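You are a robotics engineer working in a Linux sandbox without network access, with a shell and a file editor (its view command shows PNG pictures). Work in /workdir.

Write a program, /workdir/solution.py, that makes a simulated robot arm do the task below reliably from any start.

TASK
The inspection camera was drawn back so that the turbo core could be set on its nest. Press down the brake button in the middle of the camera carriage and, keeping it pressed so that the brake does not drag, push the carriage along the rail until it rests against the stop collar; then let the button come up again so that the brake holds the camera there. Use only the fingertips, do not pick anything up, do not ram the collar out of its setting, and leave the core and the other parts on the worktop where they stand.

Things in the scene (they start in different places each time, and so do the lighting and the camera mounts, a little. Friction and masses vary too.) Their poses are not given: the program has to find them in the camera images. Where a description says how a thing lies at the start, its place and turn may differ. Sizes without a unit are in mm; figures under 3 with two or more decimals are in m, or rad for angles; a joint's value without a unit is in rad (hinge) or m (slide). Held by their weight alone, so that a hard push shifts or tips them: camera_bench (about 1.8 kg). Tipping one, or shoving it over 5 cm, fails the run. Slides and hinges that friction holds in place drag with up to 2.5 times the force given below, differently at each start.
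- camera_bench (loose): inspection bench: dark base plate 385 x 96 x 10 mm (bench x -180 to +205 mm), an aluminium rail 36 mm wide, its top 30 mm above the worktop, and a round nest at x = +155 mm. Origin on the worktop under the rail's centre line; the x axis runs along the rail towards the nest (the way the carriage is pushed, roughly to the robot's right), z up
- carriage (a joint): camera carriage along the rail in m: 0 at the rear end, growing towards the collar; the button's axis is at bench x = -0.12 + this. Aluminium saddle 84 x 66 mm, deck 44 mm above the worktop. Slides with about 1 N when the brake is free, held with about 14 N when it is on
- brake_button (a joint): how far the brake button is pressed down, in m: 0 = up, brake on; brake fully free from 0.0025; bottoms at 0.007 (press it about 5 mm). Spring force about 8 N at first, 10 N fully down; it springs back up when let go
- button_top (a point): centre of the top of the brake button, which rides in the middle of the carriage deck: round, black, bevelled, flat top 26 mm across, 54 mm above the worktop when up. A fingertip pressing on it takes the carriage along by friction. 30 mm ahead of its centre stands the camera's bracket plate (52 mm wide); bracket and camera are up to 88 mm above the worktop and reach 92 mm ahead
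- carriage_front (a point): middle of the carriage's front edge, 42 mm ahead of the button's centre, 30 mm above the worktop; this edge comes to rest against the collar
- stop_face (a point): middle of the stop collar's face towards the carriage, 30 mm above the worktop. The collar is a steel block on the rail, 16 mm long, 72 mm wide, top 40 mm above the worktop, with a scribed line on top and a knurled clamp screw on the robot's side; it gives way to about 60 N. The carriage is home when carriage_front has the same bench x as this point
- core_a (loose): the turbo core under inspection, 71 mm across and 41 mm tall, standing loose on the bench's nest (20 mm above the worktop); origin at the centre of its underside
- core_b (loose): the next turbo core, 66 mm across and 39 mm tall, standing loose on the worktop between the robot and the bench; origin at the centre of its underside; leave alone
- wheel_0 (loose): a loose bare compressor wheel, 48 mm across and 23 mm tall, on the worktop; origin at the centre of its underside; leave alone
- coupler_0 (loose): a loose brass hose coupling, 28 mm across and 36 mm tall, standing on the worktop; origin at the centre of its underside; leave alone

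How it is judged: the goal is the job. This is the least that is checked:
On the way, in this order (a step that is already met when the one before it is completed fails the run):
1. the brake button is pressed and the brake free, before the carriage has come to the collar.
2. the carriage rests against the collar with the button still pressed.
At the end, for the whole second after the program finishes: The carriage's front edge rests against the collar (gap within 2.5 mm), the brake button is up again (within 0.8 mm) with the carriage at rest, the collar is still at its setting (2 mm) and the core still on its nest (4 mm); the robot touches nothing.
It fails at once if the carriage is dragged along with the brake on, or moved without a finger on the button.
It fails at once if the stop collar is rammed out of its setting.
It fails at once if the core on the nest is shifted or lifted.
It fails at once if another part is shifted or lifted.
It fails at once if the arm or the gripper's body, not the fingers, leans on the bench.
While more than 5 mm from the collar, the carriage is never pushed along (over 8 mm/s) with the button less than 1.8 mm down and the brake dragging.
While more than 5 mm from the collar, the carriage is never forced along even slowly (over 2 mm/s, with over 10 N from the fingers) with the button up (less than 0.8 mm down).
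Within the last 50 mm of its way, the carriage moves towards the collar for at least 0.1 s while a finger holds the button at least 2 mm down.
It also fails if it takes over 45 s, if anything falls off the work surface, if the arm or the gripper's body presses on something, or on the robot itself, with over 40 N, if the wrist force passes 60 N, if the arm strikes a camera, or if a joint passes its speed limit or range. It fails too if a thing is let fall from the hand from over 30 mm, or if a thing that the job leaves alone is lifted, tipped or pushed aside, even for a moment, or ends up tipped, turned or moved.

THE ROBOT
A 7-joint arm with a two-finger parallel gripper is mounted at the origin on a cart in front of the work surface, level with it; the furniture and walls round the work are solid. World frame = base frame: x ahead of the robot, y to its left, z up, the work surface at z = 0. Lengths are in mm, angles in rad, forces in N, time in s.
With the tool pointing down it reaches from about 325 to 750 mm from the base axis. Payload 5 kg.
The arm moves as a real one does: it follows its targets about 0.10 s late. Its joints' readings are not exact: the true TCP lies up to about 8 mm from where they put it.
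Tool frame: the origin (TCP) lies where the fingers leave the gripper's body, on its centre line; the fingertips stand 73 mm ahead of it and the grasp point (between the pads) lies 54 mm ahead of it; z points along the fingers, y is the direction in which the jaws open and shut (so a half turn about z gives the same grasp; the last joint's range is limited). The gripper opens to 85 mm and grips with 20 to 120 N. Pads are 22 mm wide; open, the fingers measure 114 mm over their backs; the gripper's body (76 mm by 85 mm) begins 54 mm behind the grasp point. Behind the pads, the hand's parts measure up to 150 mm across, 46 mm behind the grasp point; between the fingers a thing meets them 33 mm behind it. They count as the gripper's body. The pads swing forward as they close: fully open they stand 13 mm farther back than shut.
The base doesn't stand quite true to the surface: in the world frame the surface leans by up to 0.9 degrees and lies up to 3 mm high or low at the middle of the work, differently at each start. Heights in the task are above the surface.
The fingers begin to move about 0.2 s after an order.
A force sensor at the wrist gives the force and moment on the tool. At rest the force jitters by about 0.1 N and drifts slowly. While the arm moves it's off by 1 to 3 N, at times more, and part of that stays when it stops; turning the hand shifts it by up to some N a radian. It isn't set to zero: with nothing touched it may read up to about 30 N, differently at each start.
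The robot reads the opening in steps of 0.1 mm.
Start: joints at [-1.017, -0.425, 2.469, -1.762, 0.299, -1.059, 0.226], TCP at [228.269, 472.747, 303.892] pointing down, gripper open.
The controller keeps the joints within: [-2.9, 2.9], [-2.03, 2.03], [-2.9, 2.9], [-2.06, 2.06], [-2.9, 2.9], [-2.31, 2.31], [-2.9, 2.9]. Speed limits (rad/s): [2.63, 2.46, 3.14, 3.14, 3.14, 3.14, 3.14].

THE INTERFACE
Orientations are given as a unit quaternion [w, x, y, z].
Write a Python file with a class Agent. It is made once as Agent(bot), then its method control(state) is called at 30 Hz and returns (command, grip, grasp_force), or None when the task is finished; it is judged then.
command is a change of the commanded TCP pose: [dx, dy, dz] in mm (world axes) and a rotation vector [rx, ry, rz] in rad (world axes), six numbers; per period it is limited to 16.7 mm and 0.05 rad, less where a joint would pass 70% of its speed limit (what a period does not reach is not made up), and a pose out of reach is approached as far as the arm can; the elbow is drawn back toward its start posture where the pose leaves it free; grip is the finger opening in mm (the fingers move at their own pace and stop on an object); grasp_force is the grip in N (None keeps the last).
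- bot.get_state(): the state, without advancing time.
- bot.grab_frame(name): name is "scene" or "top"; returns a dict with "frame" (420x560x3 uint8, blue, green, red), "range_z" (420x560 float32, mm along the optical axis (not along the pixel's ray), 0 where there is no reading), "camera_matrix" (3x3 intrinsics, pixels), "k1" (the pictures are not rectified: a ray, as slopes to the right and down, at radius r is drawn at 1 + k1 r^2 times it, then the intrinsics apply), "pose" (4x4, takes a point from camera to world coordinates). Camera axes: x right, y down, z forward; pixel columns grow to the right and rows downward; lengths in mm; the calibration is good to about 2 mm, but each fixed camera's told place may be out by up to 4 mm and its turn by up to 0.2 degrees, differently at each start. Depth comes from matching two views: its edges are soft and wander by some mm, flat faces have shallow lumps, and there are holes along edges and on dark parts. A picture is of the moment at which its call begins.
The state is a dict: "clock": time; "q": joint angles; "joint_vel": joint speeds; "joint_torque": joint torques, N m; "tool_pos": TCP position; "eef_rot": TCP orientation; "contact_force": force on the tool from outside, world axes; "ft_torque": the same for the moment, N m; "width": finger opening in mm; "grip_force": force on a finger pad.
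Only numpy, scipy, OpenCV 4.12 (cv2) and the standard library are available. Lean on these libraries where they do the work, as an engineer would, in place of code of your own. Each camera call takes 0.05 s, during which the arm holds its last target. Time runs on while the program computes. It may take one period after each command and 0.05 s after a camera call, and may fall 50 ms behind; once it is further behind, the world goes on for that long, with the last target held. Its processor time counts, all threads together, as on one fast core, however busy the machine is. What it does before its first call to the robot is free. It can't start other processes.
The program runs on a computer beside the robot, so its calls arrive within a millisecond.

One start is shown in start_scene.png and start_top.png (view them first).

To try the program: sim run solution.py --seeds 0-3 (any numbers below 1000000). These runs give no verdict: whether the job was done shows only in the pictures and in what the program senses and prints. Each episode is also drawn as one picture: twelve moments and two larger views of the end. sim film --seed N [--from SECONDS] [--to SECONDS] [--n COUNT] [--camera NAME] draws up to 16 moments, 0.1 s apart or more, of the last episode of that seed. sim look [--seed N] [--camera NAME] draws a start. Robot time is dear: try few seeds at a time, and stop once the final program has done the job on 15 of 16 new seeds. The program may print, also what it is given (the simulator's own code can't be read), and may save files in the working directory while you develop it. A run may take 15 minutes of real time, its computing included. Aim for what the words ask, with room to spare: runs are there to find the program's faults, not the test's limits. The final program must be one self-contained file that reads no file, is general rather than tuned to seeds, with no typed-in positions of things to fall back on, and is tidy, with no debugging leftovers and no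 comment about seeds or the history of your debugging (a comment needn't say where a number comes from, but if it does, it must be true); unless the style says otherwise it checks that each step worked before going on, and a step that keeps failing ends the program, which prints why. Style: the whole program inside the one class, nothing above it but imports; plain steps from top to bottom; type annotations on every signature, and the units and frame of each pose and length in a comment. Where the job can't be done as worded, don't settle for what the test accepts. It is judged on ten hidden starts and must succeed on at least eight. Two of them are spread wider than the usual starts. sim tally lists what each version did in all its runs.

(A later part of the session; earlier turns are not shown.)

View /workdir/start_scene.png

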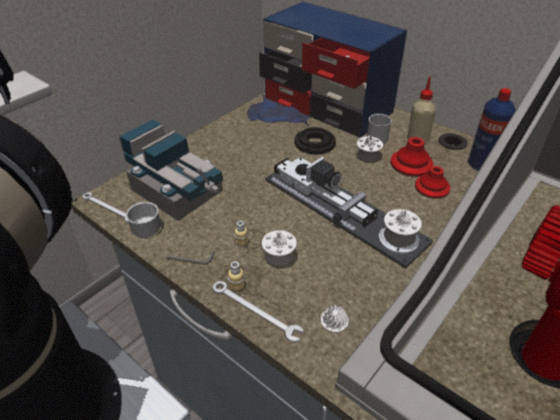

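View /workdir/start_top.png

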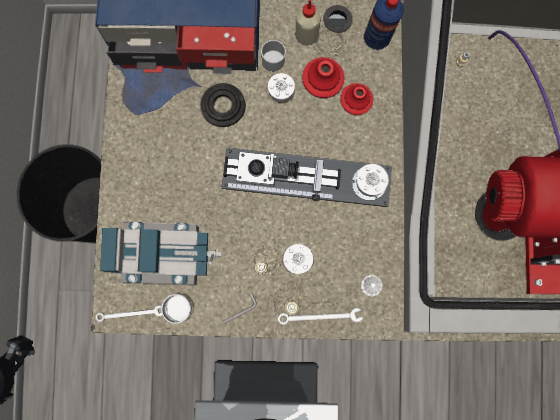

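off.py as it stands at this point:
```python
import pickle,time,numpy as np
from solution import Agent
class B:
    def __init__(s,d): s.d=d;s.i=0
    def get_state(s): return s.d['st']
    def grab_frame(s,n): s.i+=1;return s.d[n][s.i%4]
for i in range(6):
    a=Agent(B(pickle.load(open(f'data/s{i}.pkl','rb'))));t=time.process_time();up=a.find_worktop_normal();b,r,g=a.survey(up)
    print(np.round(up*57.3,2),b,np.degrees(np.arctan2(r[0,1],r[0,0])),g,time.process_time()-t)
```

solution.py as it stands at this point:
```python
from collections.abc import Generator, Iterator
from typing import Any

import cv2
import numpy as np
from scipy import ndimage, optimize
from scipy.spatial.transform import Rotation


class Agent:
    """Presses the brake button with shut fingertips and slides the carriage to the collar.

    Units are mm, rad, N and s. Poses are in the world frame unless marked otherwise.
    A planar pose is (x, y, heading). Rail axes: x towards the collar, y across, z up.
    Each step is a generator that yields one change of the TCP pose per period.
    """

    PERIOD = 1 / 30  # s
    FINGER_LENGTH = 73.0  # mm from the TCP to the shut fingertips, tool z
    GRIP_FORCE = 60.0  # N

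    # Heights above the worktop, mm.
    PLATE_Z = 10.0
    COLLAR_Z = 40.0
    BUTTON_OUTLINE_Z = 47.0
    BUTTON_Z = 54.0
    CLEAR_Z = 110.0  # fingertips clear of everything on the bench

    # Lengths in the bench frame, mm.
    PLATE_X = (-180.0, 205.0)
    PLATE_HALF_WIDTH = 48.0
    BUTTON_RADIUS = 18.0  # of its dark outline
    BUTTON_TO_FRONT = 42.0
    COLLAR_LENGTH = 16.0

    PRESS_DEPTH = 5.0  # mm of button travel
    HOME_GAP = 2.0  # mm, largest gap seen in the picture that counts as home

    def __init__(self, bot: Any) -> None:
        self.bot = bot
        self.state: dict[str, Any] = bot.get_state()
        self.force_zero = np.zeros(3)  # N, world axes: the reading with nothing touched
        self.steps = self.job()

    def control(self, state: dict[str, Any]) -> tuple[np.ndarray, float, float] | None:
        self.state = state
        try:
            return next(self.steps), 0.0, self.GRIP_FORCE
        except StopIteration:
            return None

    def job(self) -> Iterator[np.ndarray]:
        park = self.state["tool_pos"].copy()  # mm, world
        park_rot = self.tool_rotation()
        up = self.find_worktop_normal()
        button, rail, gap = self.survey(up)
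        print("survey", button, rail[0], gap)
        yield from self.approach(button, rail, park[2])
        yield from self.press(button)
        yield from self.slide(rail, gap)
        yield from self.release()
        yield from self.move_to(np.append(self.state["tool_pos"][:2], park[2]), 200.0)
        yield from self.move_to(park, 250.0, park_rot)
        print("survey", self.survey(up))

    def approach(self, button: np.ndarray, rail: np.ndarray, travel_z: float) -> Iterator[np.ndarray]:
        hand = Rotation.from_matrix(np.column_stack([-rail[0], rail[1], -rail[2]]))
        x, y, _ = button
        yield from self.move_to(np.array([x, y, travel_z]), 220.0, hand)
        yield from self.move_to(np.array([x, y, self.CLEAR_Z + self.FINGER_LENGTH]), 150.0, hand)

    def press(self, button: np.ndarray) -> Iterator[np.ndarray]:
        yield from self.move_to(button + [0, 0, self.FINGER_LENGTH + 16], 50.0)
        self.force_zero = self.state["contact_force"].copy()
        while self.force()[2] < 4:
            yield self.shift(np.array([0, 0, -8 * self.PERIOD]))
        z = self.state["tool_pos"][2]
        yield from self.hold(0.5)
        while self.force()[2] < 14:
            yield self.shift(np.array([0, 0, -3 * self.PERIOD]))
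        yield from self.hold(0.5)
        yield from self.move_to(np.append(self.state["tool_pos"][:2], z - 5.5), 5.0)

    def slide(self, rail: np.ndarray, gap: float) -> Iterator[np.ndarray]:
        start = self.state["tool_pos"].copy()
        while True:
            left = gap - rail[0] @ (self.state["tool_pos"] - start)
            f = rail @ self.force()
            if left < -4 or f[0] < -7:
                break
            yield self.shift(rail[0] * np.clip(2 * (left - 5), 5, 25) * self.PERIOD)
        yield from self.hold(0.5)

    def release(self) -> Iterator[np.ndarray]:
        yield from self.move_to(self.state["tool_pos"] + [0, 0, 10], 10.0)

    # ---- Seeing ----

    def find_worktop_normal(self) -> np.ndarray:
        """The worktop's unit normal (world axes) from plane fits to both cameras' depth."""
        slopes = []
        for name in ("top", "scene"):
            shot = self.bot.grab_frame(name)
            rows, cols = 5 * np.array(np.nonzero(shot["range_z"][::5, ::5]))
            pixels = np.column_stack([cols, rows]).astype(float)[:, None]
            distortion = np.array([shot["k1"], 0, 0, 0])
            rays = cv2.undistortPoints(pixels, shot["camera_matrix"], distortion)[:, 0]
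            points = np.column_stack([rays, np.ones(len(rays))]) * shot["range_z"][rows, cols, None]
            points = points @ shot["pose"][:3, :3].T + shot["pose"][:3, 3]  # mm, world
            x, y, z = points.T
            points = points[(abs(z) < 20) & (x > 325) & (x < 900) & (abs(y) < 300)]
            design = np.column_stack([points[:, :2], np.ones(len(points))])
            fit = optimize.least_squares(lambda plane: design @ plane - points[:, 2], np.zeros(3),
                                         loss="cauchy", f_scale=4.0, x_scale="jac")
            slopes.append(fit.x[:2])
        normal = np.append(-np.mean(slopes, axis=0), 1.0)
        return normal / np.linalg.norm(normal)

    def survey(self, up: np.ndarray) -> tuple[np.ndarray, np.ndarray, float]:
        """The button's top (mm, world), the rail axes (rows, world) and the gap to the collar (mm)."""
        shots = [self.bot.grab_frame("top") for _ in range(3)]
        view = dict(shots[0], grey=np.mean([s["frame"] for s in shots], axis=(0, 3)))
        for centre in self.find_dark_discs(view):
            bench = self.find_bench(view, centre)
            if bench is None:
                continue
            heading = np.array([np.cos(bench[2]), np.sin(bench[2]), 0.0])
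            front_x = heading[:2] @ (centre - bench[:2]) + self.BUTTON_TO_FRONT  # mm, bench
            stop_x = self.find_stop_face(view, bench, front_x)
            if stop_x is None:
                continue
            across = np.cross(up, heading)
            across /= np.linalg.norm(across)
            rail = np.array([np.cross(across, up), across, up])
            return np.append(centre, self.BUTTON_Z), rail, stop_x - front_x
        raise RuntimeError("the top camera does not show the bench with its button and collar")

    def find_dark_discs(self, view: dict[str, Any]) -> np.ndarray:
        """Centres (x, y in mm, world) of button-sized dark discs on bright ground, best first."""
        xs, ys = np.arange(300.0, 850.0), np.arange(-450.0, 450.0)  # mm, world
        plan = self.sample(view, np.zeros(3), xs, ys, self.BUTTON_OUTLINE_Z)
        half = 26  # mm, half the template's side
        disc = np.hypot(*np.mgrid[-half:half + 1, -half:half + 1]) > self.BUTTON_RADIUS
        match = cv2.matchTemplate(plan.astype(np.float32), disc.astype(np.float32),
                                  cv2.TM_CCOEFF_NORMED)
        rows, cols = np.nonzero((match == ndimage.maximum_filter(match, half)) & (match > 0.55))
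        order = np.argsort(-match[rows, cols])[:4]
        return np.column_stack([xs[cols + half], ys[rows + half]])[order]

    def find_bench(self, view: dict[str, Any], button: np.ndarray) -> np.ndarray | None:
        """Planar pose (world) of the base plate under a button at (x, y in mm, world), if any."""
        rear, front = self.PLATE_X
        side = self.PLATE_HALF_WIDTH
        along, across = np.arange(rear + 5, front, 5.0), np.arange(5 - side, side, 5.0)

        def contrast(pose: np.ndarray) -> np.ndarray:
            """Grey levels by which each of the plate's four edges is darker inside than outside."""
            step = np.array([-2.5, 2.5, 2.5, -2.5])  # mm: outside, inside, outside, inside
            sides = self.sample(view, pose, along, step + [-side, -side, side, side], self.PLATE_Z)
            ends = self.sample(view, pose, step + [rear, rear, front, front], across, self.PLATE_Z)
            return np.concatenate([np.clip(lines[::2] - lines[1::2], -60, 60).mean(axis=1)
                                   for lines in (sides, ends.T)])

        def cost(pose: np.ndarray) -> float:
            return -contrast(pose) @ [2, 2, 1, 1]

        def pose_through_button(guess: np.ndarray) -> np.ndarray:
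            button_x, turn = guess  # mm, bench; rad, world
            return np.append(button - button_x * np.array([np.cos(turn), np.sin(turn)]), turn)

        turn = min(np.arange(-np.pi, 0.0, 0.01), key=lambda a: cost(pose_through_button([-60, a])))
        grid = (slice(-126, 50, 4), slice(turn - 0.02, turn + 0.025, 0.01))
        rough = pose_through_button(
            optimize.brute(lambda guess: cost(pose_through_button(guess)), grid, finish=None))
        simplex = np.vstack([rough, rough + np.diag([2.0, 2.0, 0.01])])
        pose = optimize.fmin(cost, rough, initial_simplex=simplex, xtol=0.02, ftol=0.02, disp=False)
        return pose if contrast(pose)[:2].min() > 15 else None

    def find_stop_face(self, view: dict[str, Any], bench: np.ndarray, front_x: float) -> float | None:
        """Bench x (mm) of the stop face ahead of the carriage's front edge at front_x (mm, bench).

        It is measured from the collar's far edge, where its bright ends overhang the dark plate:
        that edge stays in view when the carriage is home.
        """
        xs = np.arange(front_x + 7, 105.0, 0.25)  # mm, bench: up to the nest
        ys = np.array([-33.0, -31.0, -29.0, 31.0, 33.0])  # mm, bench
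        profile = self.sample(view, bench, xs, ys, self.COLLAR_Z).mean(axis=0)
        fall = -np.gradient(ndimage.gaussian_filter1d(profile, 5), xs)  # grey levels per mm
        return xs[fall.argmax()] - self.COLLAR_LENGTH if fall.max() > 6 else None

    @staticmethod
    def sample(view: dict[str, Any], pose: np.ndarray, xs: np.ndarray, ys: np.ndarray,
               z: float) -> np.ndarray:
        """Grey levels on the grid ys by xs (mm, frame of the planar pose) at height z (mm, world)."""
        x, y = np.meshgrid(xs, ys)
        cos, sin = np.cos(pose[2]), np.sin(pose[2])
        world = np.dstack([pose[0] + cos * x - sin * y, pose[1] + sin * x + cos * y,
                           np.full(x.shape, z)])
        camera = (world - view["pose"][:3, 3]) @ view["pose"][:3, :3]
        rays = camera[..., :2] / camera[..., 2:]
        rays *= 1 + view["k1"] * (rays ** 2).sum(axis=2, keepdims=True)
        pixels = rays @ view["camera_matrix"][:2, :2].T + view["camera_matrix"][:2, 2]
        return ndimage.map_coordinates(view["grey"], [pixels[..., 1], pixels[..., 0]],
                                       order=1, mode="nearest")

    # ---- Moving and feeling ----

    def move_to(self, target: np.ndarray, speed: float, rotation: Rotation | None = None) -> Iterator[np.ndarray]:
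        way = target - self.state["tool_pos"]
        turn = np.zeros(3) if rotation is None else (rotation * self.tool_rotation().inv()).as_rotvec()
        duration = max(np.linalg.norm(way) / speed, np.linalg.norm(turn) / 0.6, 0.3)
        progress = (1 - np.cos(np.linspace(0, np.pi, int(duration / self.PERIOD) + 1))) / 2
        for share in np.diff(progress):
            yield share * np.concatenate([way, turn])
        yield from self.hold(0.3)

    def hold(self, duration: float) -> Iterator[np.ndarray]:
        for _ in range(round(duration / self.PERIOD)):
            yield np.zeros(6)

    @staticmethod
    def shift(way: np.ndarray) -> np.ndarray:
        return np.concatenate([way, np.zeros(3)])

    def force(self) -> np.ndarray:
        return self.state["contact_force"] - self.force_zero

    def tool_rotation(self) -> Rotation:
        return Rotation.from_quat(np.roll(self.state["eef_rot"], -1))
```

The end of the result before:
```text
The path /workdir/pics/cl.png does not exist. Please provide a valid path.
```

```bash
cd /workdir; sed 's/        return pose if contrast/        print(button,turn,rough,pose,contrast(rough),contrast(pose))\n&/; s/        return xs\[fall.argmax/        print(fall.max(),xs[fall.argmax()])\n&/' solution.py > dbg.py; sed 's/from solution/from dbg/' off.py | python3 -
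```

```text
[601.  77.] -1.9615926535898183 [563.09069303 -17.69363466  -1.95159265] [561.09477432 -19.81908566  -1.94413946] [11.11816753 29.84950922 43.11191814 11.77868185] [39.29811723 23.97920106 41.92215932 34.73481005]
38.108764405734405 58.29582550846716
[ 0.24 -0.55 57.3 ] [601.  77.  54.] -111.39412274471286 105.0 0.2096722660000001
[643.  50.] -1.5415926535898272 [645.97835127 -51.95650751  -1.54159265] [645.51995618 -52.91725366  -1.52447721] [21.34804671 11.63370407 49.77916658 13.5255645 ] [52.39154905 11.29729178 49.15546357 20.4274322 ]
[ 658. -211.] -3.101592653589794 [ 671.98880149 -210.44014932   -3.10159265] [ 672.35339293 -209.89373521   -3.10227869] [ 6.56626129  5.88080775 13.79445553  6.92039332] [ 5.9381866   6.59632084 14.03999246  8.15448611]
[507. 407.] -1.5815926535898264 [506.95381305 349.00001839  -1.57159265] [506.00614188 350.70424165  -1.5723666 ] [15.12202616 -1.45152517  7.03839083 37.02097491] [17.20174069 -1.66031419  8.79376088 39.78567401]
Traceback (most recent call last):
  File "<stdin>", line 8, in <module>
  File "/workdir/dbg.py", line 136, in survey
    raise RuntimeError("the top camera does not show the bench with its button and collar")
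RuntimeError: the top camera does not show the bench with its button and collar
```

```bash
cd /workdir; python3 - <<'E'
s=open('solution.py').read()
a=s.index('    def find_bench');b=s.index('    def find_stop_face')
s=s[:a]+'''    def find_bench(self, view: dict[str, Any], button: np.ndarray) -> np.ndarray | None:
        """Planar pose (world) of the bench under a button at (x, y in mm, world), if there is one."""
        rear, front = self.PLATE_X
        side = self.PLATE_HALF_WIDTH
        along = np.arange(-50.0, 180.0, 2.0)  # mm from the button: on the plate wherever it stands
        across = np.arange(-side - 6, side + 7)  # mm from the rail's centre line
        straddle = np.array([-5.0, 2.0, 5.0, -2.0])  # mm: outside, inside, outside, inside

        def darker_inside(lines: np.ndarray) -> np.ndarray:
            """Mean contrast (grey levels) of two opposite edges of the plate."""
            return np.clip(lines[::2] - lines[1::2], -60, 60).mean(axis=1)

        def sides(turn: float) -> np.ndarray:
            ys = straddle + [-side, -side, side, side]
            return darker_inside(self.sample(view, np.append(button, turn), along, ys, self.PLATE_Z))

        def ends(turn: float, button_x: float) -> np.ndarray:
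            xs = straddle + [rear, rear, front, front] - button_x
            return darker_inside(self.sample(view, np.append(button, turn), xs, across, self.PLATE_Z).T)

        def sharpness(pose: np.ndarray) -> float:
            """Greatest when the long edges of plate, rail and scale run along the pose's x axis."""
            plan = self.sample(view, pose, np.arange(rear, front, 2.0), across, self.PLATE_Z)
            return np.square(np.diff(plan.mean(axis=1))).sum()

        turn = max(np.arange(-np.pi, 0.0, 0.01), key=lambda a: sides(a).sum())
        button_x = max(np.arange(-126.0, 50.0), key=lambda x: ends(turn, x).sum())  # mm, bench
        poses = [np.append(button - button_x * np.array([np.cos(a), np.sin(a)]), a)
                 for a in turn + np.arange(-0.04, 0.04, 0.002)]
        pose = max(poses, key=sharpness)
        return pose if sides(turn).min() > 12 and ends(turn, button_x).mean() > 12 else None

'''+s[b:]
open('solution.py','w').write(s)
E
sed 's/        return pose if sides/        print("  ",button,turn,button_x,pose,sides(turn),ends(turn,button_x))\n&/; s/        return xs\[fall.argmax/        print("  ",fall.max(),xs[fall.argmax()])\n&/;s/for centre in self.find_dark_discs(view)/&[::-1]/' solution.py > dbg.py; sed 's/from solution/from dbg/' off.py | python3 -
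```

```text
   [ 407. -183.] -1.88159265358982 36.0 [ 419.37124687 -149.19242317   -1.92159265] [9.98190123 6.75207432] [14.63860666  2.84561099]
   [510. 405.] -1.741592653589823 47.0 [519.28200684 451.07433504  -1.76959265] [9.6628233  9.53408062] [-0.33909744 28.31896403]
   [ 507. -166.] -1.9415926535898187 49.0 [ 524.84683423 -120.36568716   -1.94359265] [ 9.51976369 13.93260781] [28.33118253  7.42003171]
   [601.  77.] -1.9615926535898183 -104.0 [562.92736779 -19.78054906  -1.94559265] [33.41862807 32.71437269] [40.32151898 35.27860729]
   38.21643491407684 59.250000000000014
[ 0.24 -0.55 57.3 ] [601.  77.  54.] -111.47738434718578 105.25 0.783713839
   [507. 407.] -1.7715926535898223 -60.0 [497.27530859 347.7933249   -1.73359265] [8.97004132 8.21544449] [ 5.04944653 18.75008283]
   [ 658. -211.] -0.021592653589859623 11.0 [ 6.47020859e+02 -2.10322909e+02 -6.15926536e-02] [10.3325944   5.71226564] [18.22228615 13.92568612]
   [643.  50.] -1.5415926535898272 -103.0 [647.86017298 -52.88526969  -1.52359265] [41.70848429 29.06437423] [46.42000787 21.0744797 ]
   26.365463695266726 27.75
[ 0.64 -0.   57.3 ] [643.  50.  54.] -87.29580824647286 72.75 0.46594089800000016
   [451.   0.] -2.4615926535898076 4.0 [454.10020533   2.52759311  -2.45759265] [ 3.70059442 13.45360691] [6.73779462 5.59006605]
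   [506. 404.] -1.7115926535898236 -58.0 [500.04830799 346.3061757   -1.67359265] [7.63451082 7.88155084] [ 8.37424234 25.8324914 ]
   [ 574. -171.] -1.9115926535898193 -70.0 [ 551.13189589 -237.1592761    -1.90359265] [18.36787469 11.24264109] [39.81929572 -2.77182913]
   [662.  82.] -1.931592653589819 -112.0 [624.56537456 -23.55874582  -1.91159265] [39.1514372  37.48807411] [47.99524358 28.84623661]
   38.01305823992709 48.249999999999986
[-0.15 -0.81 57.29] [662.  82.  54.] -109.52803045910447 102.25 0.8947567140000001
   [ 404. -186.] -1.461592653589829 28.0 [ 401.84044395 -158.08340426   -1.49359265] [13.62991974  5.62639372] [-5.87906034 46.57495584]
   [507. 398.] -3.1115926535897938 37.0 [543.99733603 398.44398934  -3.12959265] [ 1.0271315  18.79592304] [ 5.71860874 20.92972218]
   [ 596. -170.] -1.6815926535898242 7.0 [ 596.80181051 -163.04607306   -1.68559265] [12.90595737 11.53271801] [ 7.12917948 60.        ]
   [623.  83.] -1.7015926535898238 -97.0 [611.69649649 -13.33914474  -1.68759265] [45.42807995 39.46569534] [43.2128808 37.3364252]
   31.163092413329252 30.5
[-0.87 -0.19 57.29] [623.  83.  54.] -96.68777199643105 69.5 0.5415614139999998
   [511. 358.] -1.5315926535898274 -9.0 [510.99283306 349.00000285  -1.57159265] [18.84362241  0.28139121] [10.23216937 33.1669594 ]
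   [507. 403.] -1.781592653589822 47.0 [515.08107195 449.30006778  -1.74359265] [6.34891867 9.87506463] [ 0.14378024 21.65232716]
   [ 541. -190.] -1.9015926535898195 -103.0 [ 505.9916792  -286.86804155   -1.91759265] [13.96572083  7.26843742] [30.3912952   3.35692665]
   [623.  45.] -1.931592653589819 -93.0 [591.56553515 -42.52642127  -1.91559265] [49.88337114 46.57443582] [45.83356086 34.74697093]
   36.706516190548314 44.500000000000014
[ 0.59  0.1  57.3 ] [623.  45.  54.] -109.75267634163943 79.5 0.5554945379999996
   [516. 357.] -1.5415926535898272 -9.0 [515.90283495 348.00052452  -1.58159265] [19.49819818 -0.83366485] [ 8.41723945 34.03446778]
   [499. 403.] -1.9115926535898193 -59.0 [481.06918508 346.79069582  -1.87959265] [ 7.73605946 12.65450273] [ 2.65499215 17.79247369]
   [ 617. -187.] -0.2515926535898547 -126.0 [ 7.37681192e+02 -2.23222230e+02 -2.91592654e-01] [20.06088962  1.25241606] [47.29948313 -8.29956928]
   [684.  79.] -1.8415926535898208 -117.0 [654.51034699 -34.2226142   -1.82559265] [51.87938    44.04595175] [49.6605955 39.6623104]
   37.636380247213935 61.249999999999986
[ 0.11 -0.81 57.29] [684.  79.  54.] -104.60288761861219 120.25 0.9831389889999995
```

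```bash
cd /workdir; sed -i 's/sides(turn).min() > 12/sides(turn).min() > 15/' solution.py; cat solution.py wrap.txt > dev.py && sim run dev.py --seeds 0-1 && python3 pl.py 0 1
```

View /workdir/pics/pl.png

View /workdir/pics/cl.png

```text
seed 0: ran (24.06 s, 0.26 s of it while the program computed)
  peaks (forces smoothed over 0.04 s; joint_speed as a share of its limit): {'wrist_N': 23.21, 'joint_speed': 0.58}
  printed:
      bench [ 562.93  -19.78 -111.48] front -62.0 stop 43.3
    survey [601.  77.  54.] [-0.36612589 -0.93052382 -0.00878929] 105.25
      bench [ 561.37  -21.07 -111.6 ] front 43.0 stop 42.3
    survey (array([561., -22.,  54.]), array([[-0.3679863 , -0.9297898 , -0.00877533],
           [ 0.92982546, -0.36793445, -0.00698953],
           [ 0.00327005, -0.01073157,  0.99993707]]), np.float64(-0.75))
    log 1
seed 1: ran (24.05 s, 0.28 s of it while the program computed)
  peaks (forces smoothed over 0.04 s; joint_speed as a share of its limit): {'wrist_N': 21.43, 'joint_speed': 0.49}
  printed:
      bench [647.86 -52.89 -87.3 ] front -61.0 stop 11.8
    survey [643.  50.  54.] [ 0.04717517 -0.99888597 -0.00114769] 72.75
      bench [647.57 -54.96 -87.19] front 10.0 stop 10.0
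    survey (array([646., -23.,  54.]), array([[ 4.91726639e-02, -9.98789611e-01, -1.16678274e-03],
           [ 9.98744240e-01,  4.91815812e-02, -9.54546115e-03],
           [ 9.59129165e-03, -6.95941783e-04,  9.99953760e-01]]), np.float64(0.0))
    log 0
seed 0 drawn, picture: /workdir/pics/film_8_0.png
seed 1 drawn, picture: /workdir/pics/film_8_1.png
2 run
```

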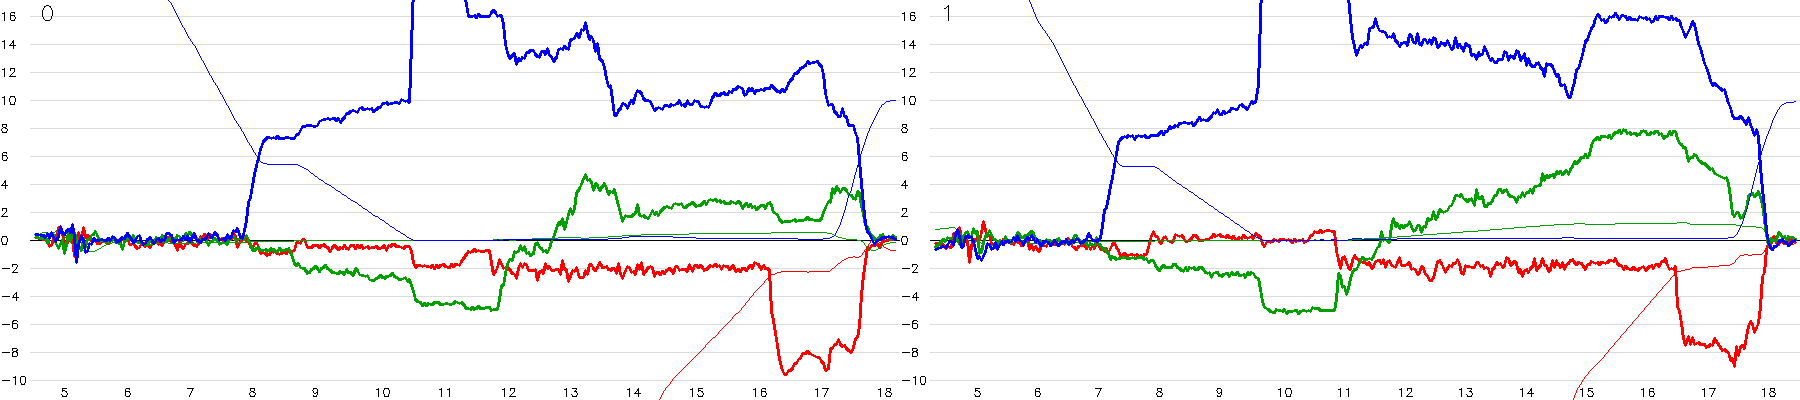

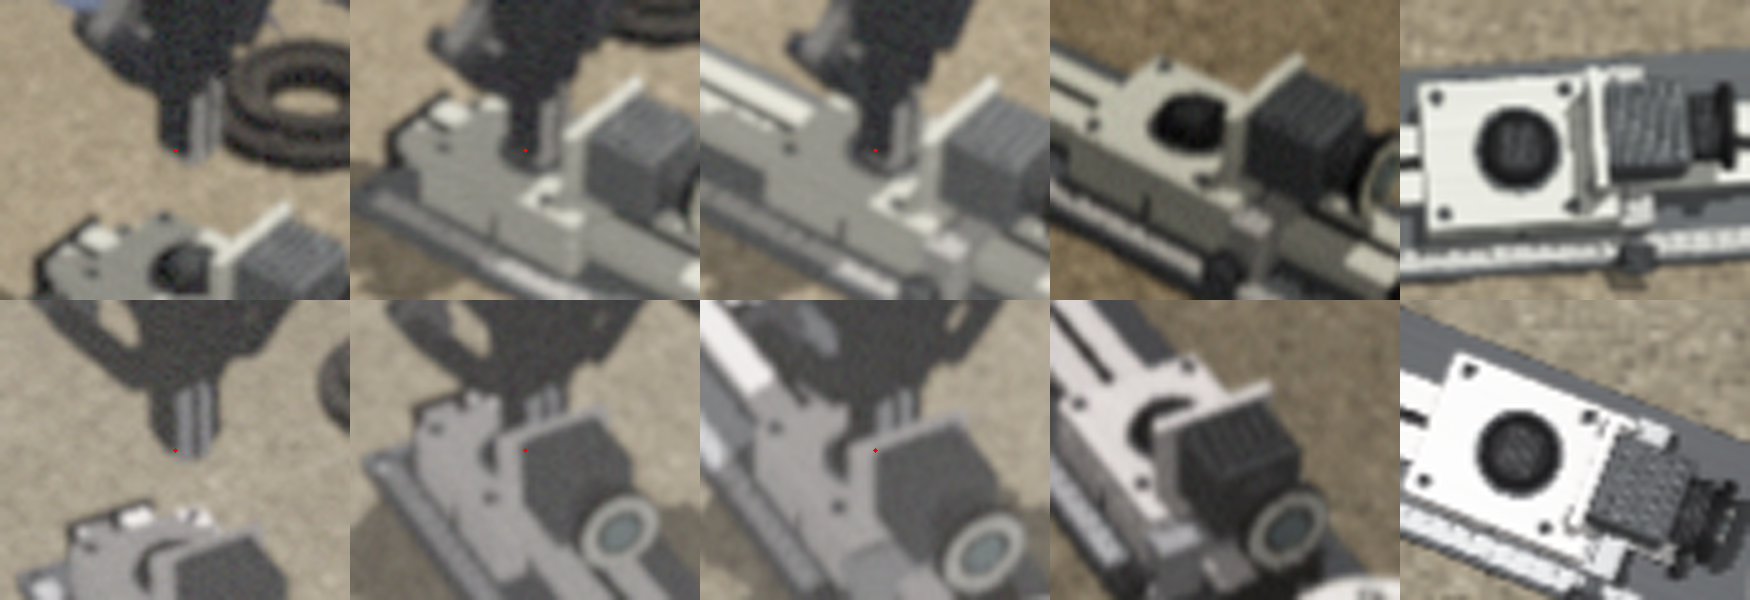

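```bash
cd /workdir; python3 - <<'E'
import pickle,numpy as np
from scipy.spatial.transform import Rotation as R
np.set_printoptions(precision=2,suppress=True,linewidth=150)
for n in(0,1):
    log,p=pickle.load(open(f'data/r{n}.pkl','rb'))
    sl=[l for l in log if l[0]=='slide'];M=R.from_quat(np.roll(sl[0][1]['eef_rot'],-1)).as_matrix()*[-1,1,-1]
    print('head',np.degrees(np.arctan2(M[1,0],M[0,0])),M[:,2]*57.3,sl[0][1]['tool_pos'],sl[0][2],sl[-1][1]['tool_pos'],sl[-1][2],sl[0][1]['width'])
    q=np.array([l[1]['q'] for l in log]);print(q.min(0),q.max(0))
    pr=[l for l in log if l[0]=='press' and l[1]['clock']>6.5];F=np.array([l[1]['contact_force']-l[3] for l in pr]);i=np.argmax(F[:,2]>1)
    for k in range(i-2,i+12): print(round(pr[k][1]['tool_pos'][2]-pr[-1][1]['tool_pos'][2],2),round(F[k,2],1),end=' | ')
    F=np.array([l[1]['contact_force']-l[3] for l in sl])@M;i=np.argmax(F[:,0]<-4);print()
    for k in range(i-3,i+6): print((sl[k][1]['tool_pos']-sl[0][1]['tool_pos'])@M,(sl[k][2]-sl[0][2])@M,F[k])
E
```

View /workdir/pics/film_8_0.png

```text
head -87.39493603023928 [ 0.62  0.04 57.3 ] [642.6   49.22 117.13] [642.52  48.21 117.14] [646.46 -23.67 117.2 ] [646.   -25.46 117.06] -0.0
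[-2.55 -0.96  2.22 -1.94  0.22 -1.28 -1.51] [-0.93 -0.3   2.77 -1.21  0.44 -0.89  0.23]
7.77 0.1 | 7.51 0.7 | 7.25 1.4 | 6.99 2.6 | 6.75 3.0 | 6.5 3.9 | 6.26 4.7 | 6.02 5.4 | 5.8 5.9 | 5.61 6.5 | 5.5 7.0 | 5.43 7.2 | 5.42 7.3 | 5.42 7.3 | 
[72.36  0.49  0.09] [72.91  0.13 -0.09] [-2.05  2.24 10.84]
[72.53  0.5   0.09] [73.08  0.13 -0.09] [-2.02  2.6  10.85]
[72.7   0.5   0.09] [73.25  0.13 -0.09] [-2.15  2.67 10.82]
[72.8   0.5   0.09] [73.41  0.13 -0.09] [-5.14  2.45 11.06]
[72.84  0.52  0.09] [73.58  0.13 -0.09] [-5.77  1.97 10.89]
[72.88  0.52  0.09] [73.75  0.13 -0.09] [-6.67  1.86 10.76]
[72.93  0.52  0.09] [73.75  0.13 -0.09] [-7.52  1.79 10.59]
[72.97  0.53  0.09] [73.75  0.13 -0.09] [-8.51  1.48 10.55]
[73.    0.53  0.09] [73.75  0.13 -0.09] [-9.31  1.26 10.77]
head -111.60846104857814 [ 0.23 -0.55 57.3 ] [600.51  76.35 121.66] [600.08  75.35 121.56] [562.91 -21.6  121.02] [561.43 -22.88 120.63] 0.0
[-2.44 -0.88  2.16 -2.06  0.14 -1.19 -1.13] [-0.95 -0.13  2.76 -1.41  0.46 -0.7   0.23]
7.91 0.0 | 7.64 0.1 | 7.38 1.0 | 7.12 2.1 | 6.86 2.3 | 6.61 3.1 | 6.37 3.8 | 6.12 4.5 | 5.87 5.3 | 5.64 6.2 | 5.46 7.0 | 5.34 7.2 | 5.28 7.3 | 5.27 7.4 | 
[104.13   1.2    0.08] [104.73   0.24  -0.15] [-2.01  7.51 15.96]
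[104.29   1.2    0.08] [104.9    0.24  -0.15] [-2.14  7.73 15.74]
[104.46   1.21   0.08] [105.07   0.24  -0.15] [-1.87  7.74 15.82]
[104.55   1.22   0.08] [105.23   0.24  -0.15] [-4.72  7.28 15.67]
[104.58   1.22   0.08] [105.4    0.24  -0.15] [-5.12  6.86 15.67]
[104.61   1.22   0.08] [105.57   0.24  -0.15] [-5.97  6.85 15.15]
[104.65   1.22   0.09] [105.57   0.24  -0.15] [-7.    6.61 14.9 ]
[104.69   1.22   0.09] [105.57   0.24  -0.15] [-7.5   6.61 14.45]
[104.74   1.19   0.09] [105.57   0.24  -0.15] [-6.93  5.61 14.87]
```

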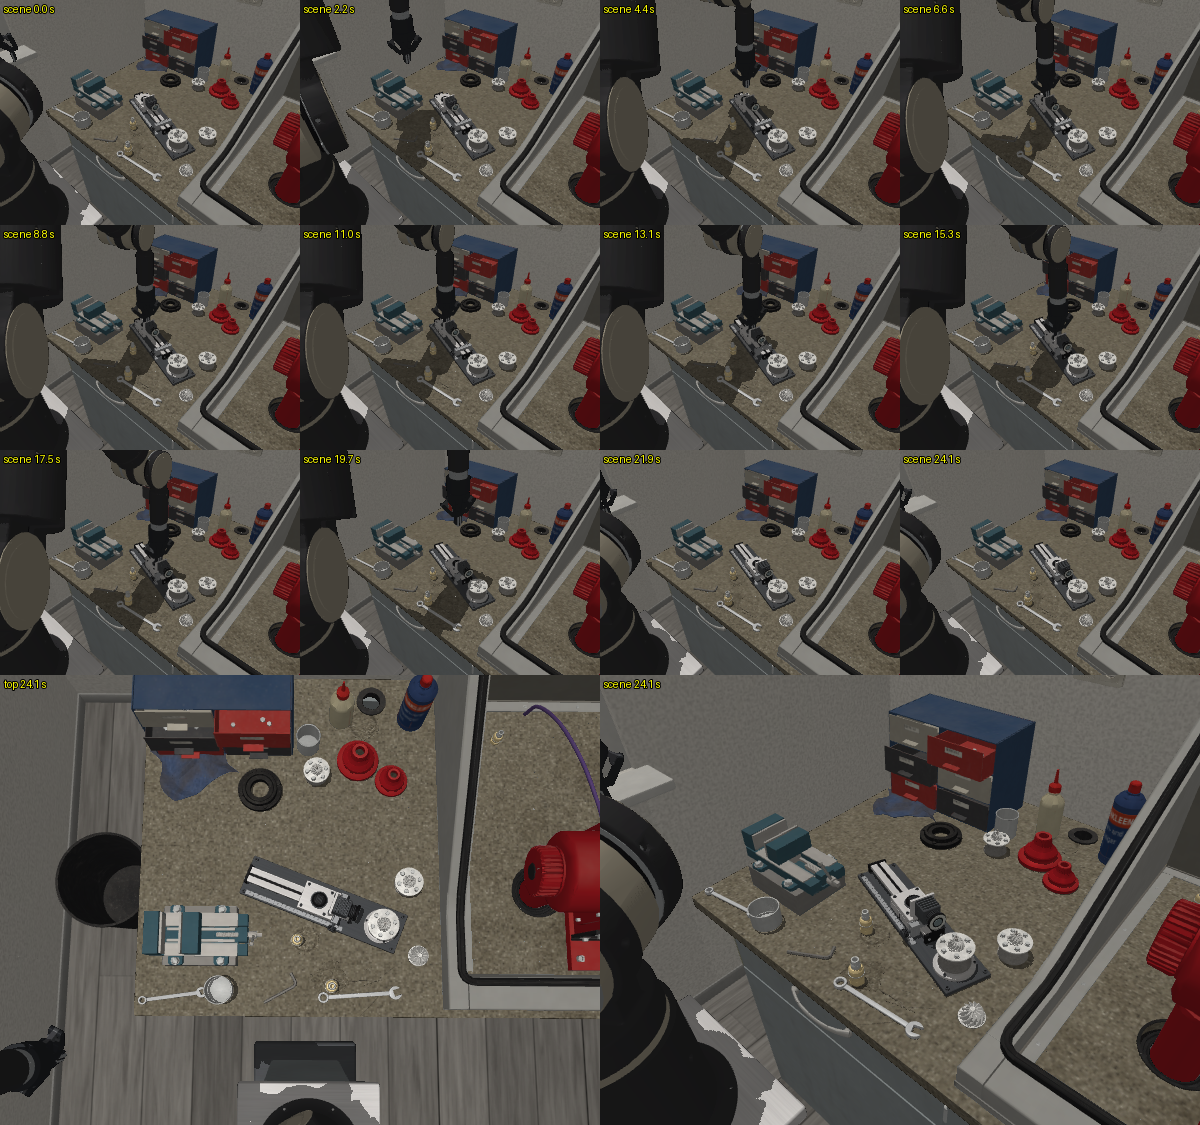

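```bash
cd /workdir; python3 - <<'E'
import pickle,numpy as np
np.set_printoptions(precision=2,suppress=True,linewidth=150)
log,p=pickle.load(open(f'data/r1.pkl','rb'))
for l in log[::15]: print(l[0],round(l[1]['clock'],1),l[1]['tool_pos'],l[2]-l[1]['tool_pos'],l[1]['q'])
E
```

```text
approach 0.0 [228.22 472.55 303.64] [ 0.17 -0.18  0.  ] [-1.02 -0.43  2.47 -1.76  0.3  -1.06  0.23]
approach 1.0 [252.82 446.46 303.85] [ 16.78 -17.81  -0.21] [-1.05 -0.39  2.46 -1.81  0.28 -1.04  0.18]
approach 1.5 [338.88 355.31 305.02] [ 28.76 -30.7   -1.38] [-1.22 -0.3   2.44 -1.9   0.23 -1.02 -0.03]
approach 2.0 [456.18 230.42 305.64] [ 27.92 -29.39  -2.  ] [-1.65 -0.36  2.48 -1.82  0.26 -1.04 -0.43]
approach 2.5 [556.36 121.15 304.76] [ 16.97 -14.79  -1.12] [-2.07 -0.53  2.56 -1.58  0.32 -1.12 -0.76]
approach 3.0 [600.55  74.71 303.83] [ 0.45  2.29 -0.19] [-2.25 -0.63  2.6  -1.42  0.35 -1.19 -0.89]
approach 3.5 [601.96  78.87 297.16] [ -0.9   -2.23 -23.93] [-2.25 -0.64  2.6  -1.43  0.35 -1.17 -0.89]
approach 4.0 [600.23  75.96 192.43] [ 1.01 -0.4  -9.9 ] [-2.29 -0.77  2.68 -1.53  0.41 -0.94 -0.94]
press 4.6 [601.92  76.26 183.4 ] [-0.76 -0.64 -5.68] [-2.3  -0.78  2.69 -1.54  0.41 -0.92 -0.94]
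press 5.1 [600.24  75.69 149.66] [ 0.2   0.4  -6.31] [-2.31 -0.83  2.72 -1.55  0.43 -0.85 -0.95]
press 5.6 [600.68  76.4  141.48] [-0.3  -0.28 -1.43] [-2.31 -0.84  2.72 -1.56  0.44 -0.83 -0.96]
press 6.1 [600.38  76.29 137.13] [ 0.01 -0.16 -1.09] [-2.32 -0.85  2.73 -1.56  0.44 -0.83 -0.96]
press 6.6 [600.43  76.32 133.29] [-0.04 -0.2  -1.24] [-2.32 -0.86  2.73 -1.56  0.44 -0.82 -0.96]
press 7.1 [600.44  76.33 129.31] [-0.05 -0.2  -1.26] [-2.32 -0.86  2.74 -1.56  0.44 -0.81 -0.96]
press 7.6 [600.46  76.32 126.93] [-0.07 -0.19 -0.22] [-2.32 -0.87  2.74 -1.56  0.44 -0.81 -0.96]
press 8.1 [600.48  76.33 126.59] [-0.09 -0.2  -0.88] [-2.32 -0.87  2.74 -1.56  0.44 -0.81 -0.96]
press 8.6 [600.47  76.35 125.05] [-0.08 -0.22 -0.83] [-2.32 -0.87  2.74 -1.56  0.44 -0.8  -0.96]
press 9.1 [600.47  76.36 123.56] [-0.08 -0.23 -0.85] [-2.32 -0.87  2.74 -1.56  0.44 -0.8  -0.96]
press 9.6 [600.47  76.37 122.08] [-0.09 -0.24 -0.87] [-2.32 -0.87  2.74 -1.56  0.44 -0.8  -0.96]
press 10.1 [600.51  76.35 121.63] [-0.12 -0.22 -0.72] [-2.32 -0.88  2.74 -1.56  0.44 -0.8  -0.96]
press 10.6 [600.51  76.35 121.65] [-0.12 -0.22 -0.09] [-2.32 -0.88  2.74 -1.56  0.44 -0.8  -0.96]
slide 11.2 [599.08  72.75 121.66] [-1.43 -3.6  -0.16] [-2.33 -0.87  2.74 -1.57  0.44 -0.79 -0.97]
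slide 11.7 [594.57  61.   121.61] [-1.51 -3.48 -0.22] [-2.34 -0.86  2.75 -1.59  0.44 -0.78 -0.98]
slide 12.2 [590.13  49.37 121.53] [-1.64 -3.48 -0.25] [-2.35 -0.85  2.75 -1.61  0.44 -0.77 -1.  ]
slide 12.7 [585.67  37.69 121.45] [-1.76 -3.44 -0.27] [-2.37 -0.84  2.75 -1.63  0.44 -0.75 -1.02]
slide 13.2 [581.21  25.99 121.36] [-1.88 -3.37 -0.3 ] [-2.38 -0.83  2.75 -1.66  0.44 -0.74 -1.04]
slide 13.7 [576.74  14.22 121.28] [-1.98 -3.23 -0.33] [-2.4  -0.82  2.75 -1.67  0.44 -0.73 -1.06]
slide 14.2 [572.25   2.39 121.2 ] [-2.06 -3.03 -0.36] [-2.41 -0.81  2.75 -1.69  0.44 -0.72 -1.08]
slide 14.7 [567.8   -9.22 121.12] [-1.93 -2.36 -0.39] [-2.42 -0.81  2.76 -1.71  0.44 -0.71 -1.1 ]
slide 15.2 [565.63 -14.79 121.03] [-1.45 -1.11 -0.33] [-2.43 -0.8   2.76 -1.72  0.45 -0.71 -1.11]
slide 15.7 [564.76 -17.01 121.  ] [-1.5  -1.22 -0.32] [-2.43 -0.8   2.75 -1.72  0.45 -0.7  -1.12]
slide 16.2 [563.88 -19.34 120.98] [-1.53 -1.21 -0.33] [-2.44 -0.8   2.75 -1.72  0.45 -0.7  -1.12]
slide 16.7 [563.12 -21.36 120.97] [-1.69 -1.52 -0.34] [-2.44 -0.8   2.75 -1.73  0.45 -0.7  -1.13]
slide 17.2 [562.91 -21.6  121.02] [-1.48 -1.28 -0.39] [-2.44 -0.8   2.75 -1.73  0.45 -0.7  -1.13]
release 17.8 [562.46 -22.33 123.52] [-1.03 -0.55  2.38] [-2.44 -0.8   2.75 -1.73  0.46 -0.71 -1.13]
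release 18.3 [561.26 -22.96 130.22] [0.18 0.08 0.41] [-2.43 -0.78  2.74 -1.73  0.45 -0.72 -1.13]
move_to 18.8 [559.27 -24.23 135.82] [ 2.16  1.35 26.15] [-2.43 -0.78  2.73 -1.73  0.45 -0.74 -1.12]
move_to 19.3 [562.17 -21.83 276.66] [-0.74 -1.05 20.77] [-2.32 -0.55  2.58 -1.64  0.35 -1.04 -1.05]
move_to 19.8 [560.9  -22.95 301.01] [-0.93  2.25  2.5 ] [-2.31 -0.53  2.55 -1.6   0.33 -1.12 -1.04]
move_to 20.3 [529.37  22.66 303.6 ] [-17.99  28.95   0.2 ] [-2.13 -0.44  2.5  -1.74  0.3  -1.07 -0.91]
move_to 20.8 [441.13 155.77 304.88] [-27.72  41.69  -0.51] [-1.57 -0.21  2.35 -2.    0.18 -1.   -0.47]
move_to 21.3 [329.64 320.56 305.52] [-22.    34.35  -0.52] [-1.01 -0.22  2.18 -2.03  0.22 -0.99 -0.09]
move_to 21.8 [251.53 438.18 305.4 ] [-12.56  18.95   0.01] [-0.95 -0.42  2.3  -1.84  0.35 -1.04  0.08]
move_to 22.3 [229.44 471.23 305.96] [-0.79  1.25 -0.5 ] [-0.96 -0.47  2.35 -1.76  0.37 -1.07  0.14]
```

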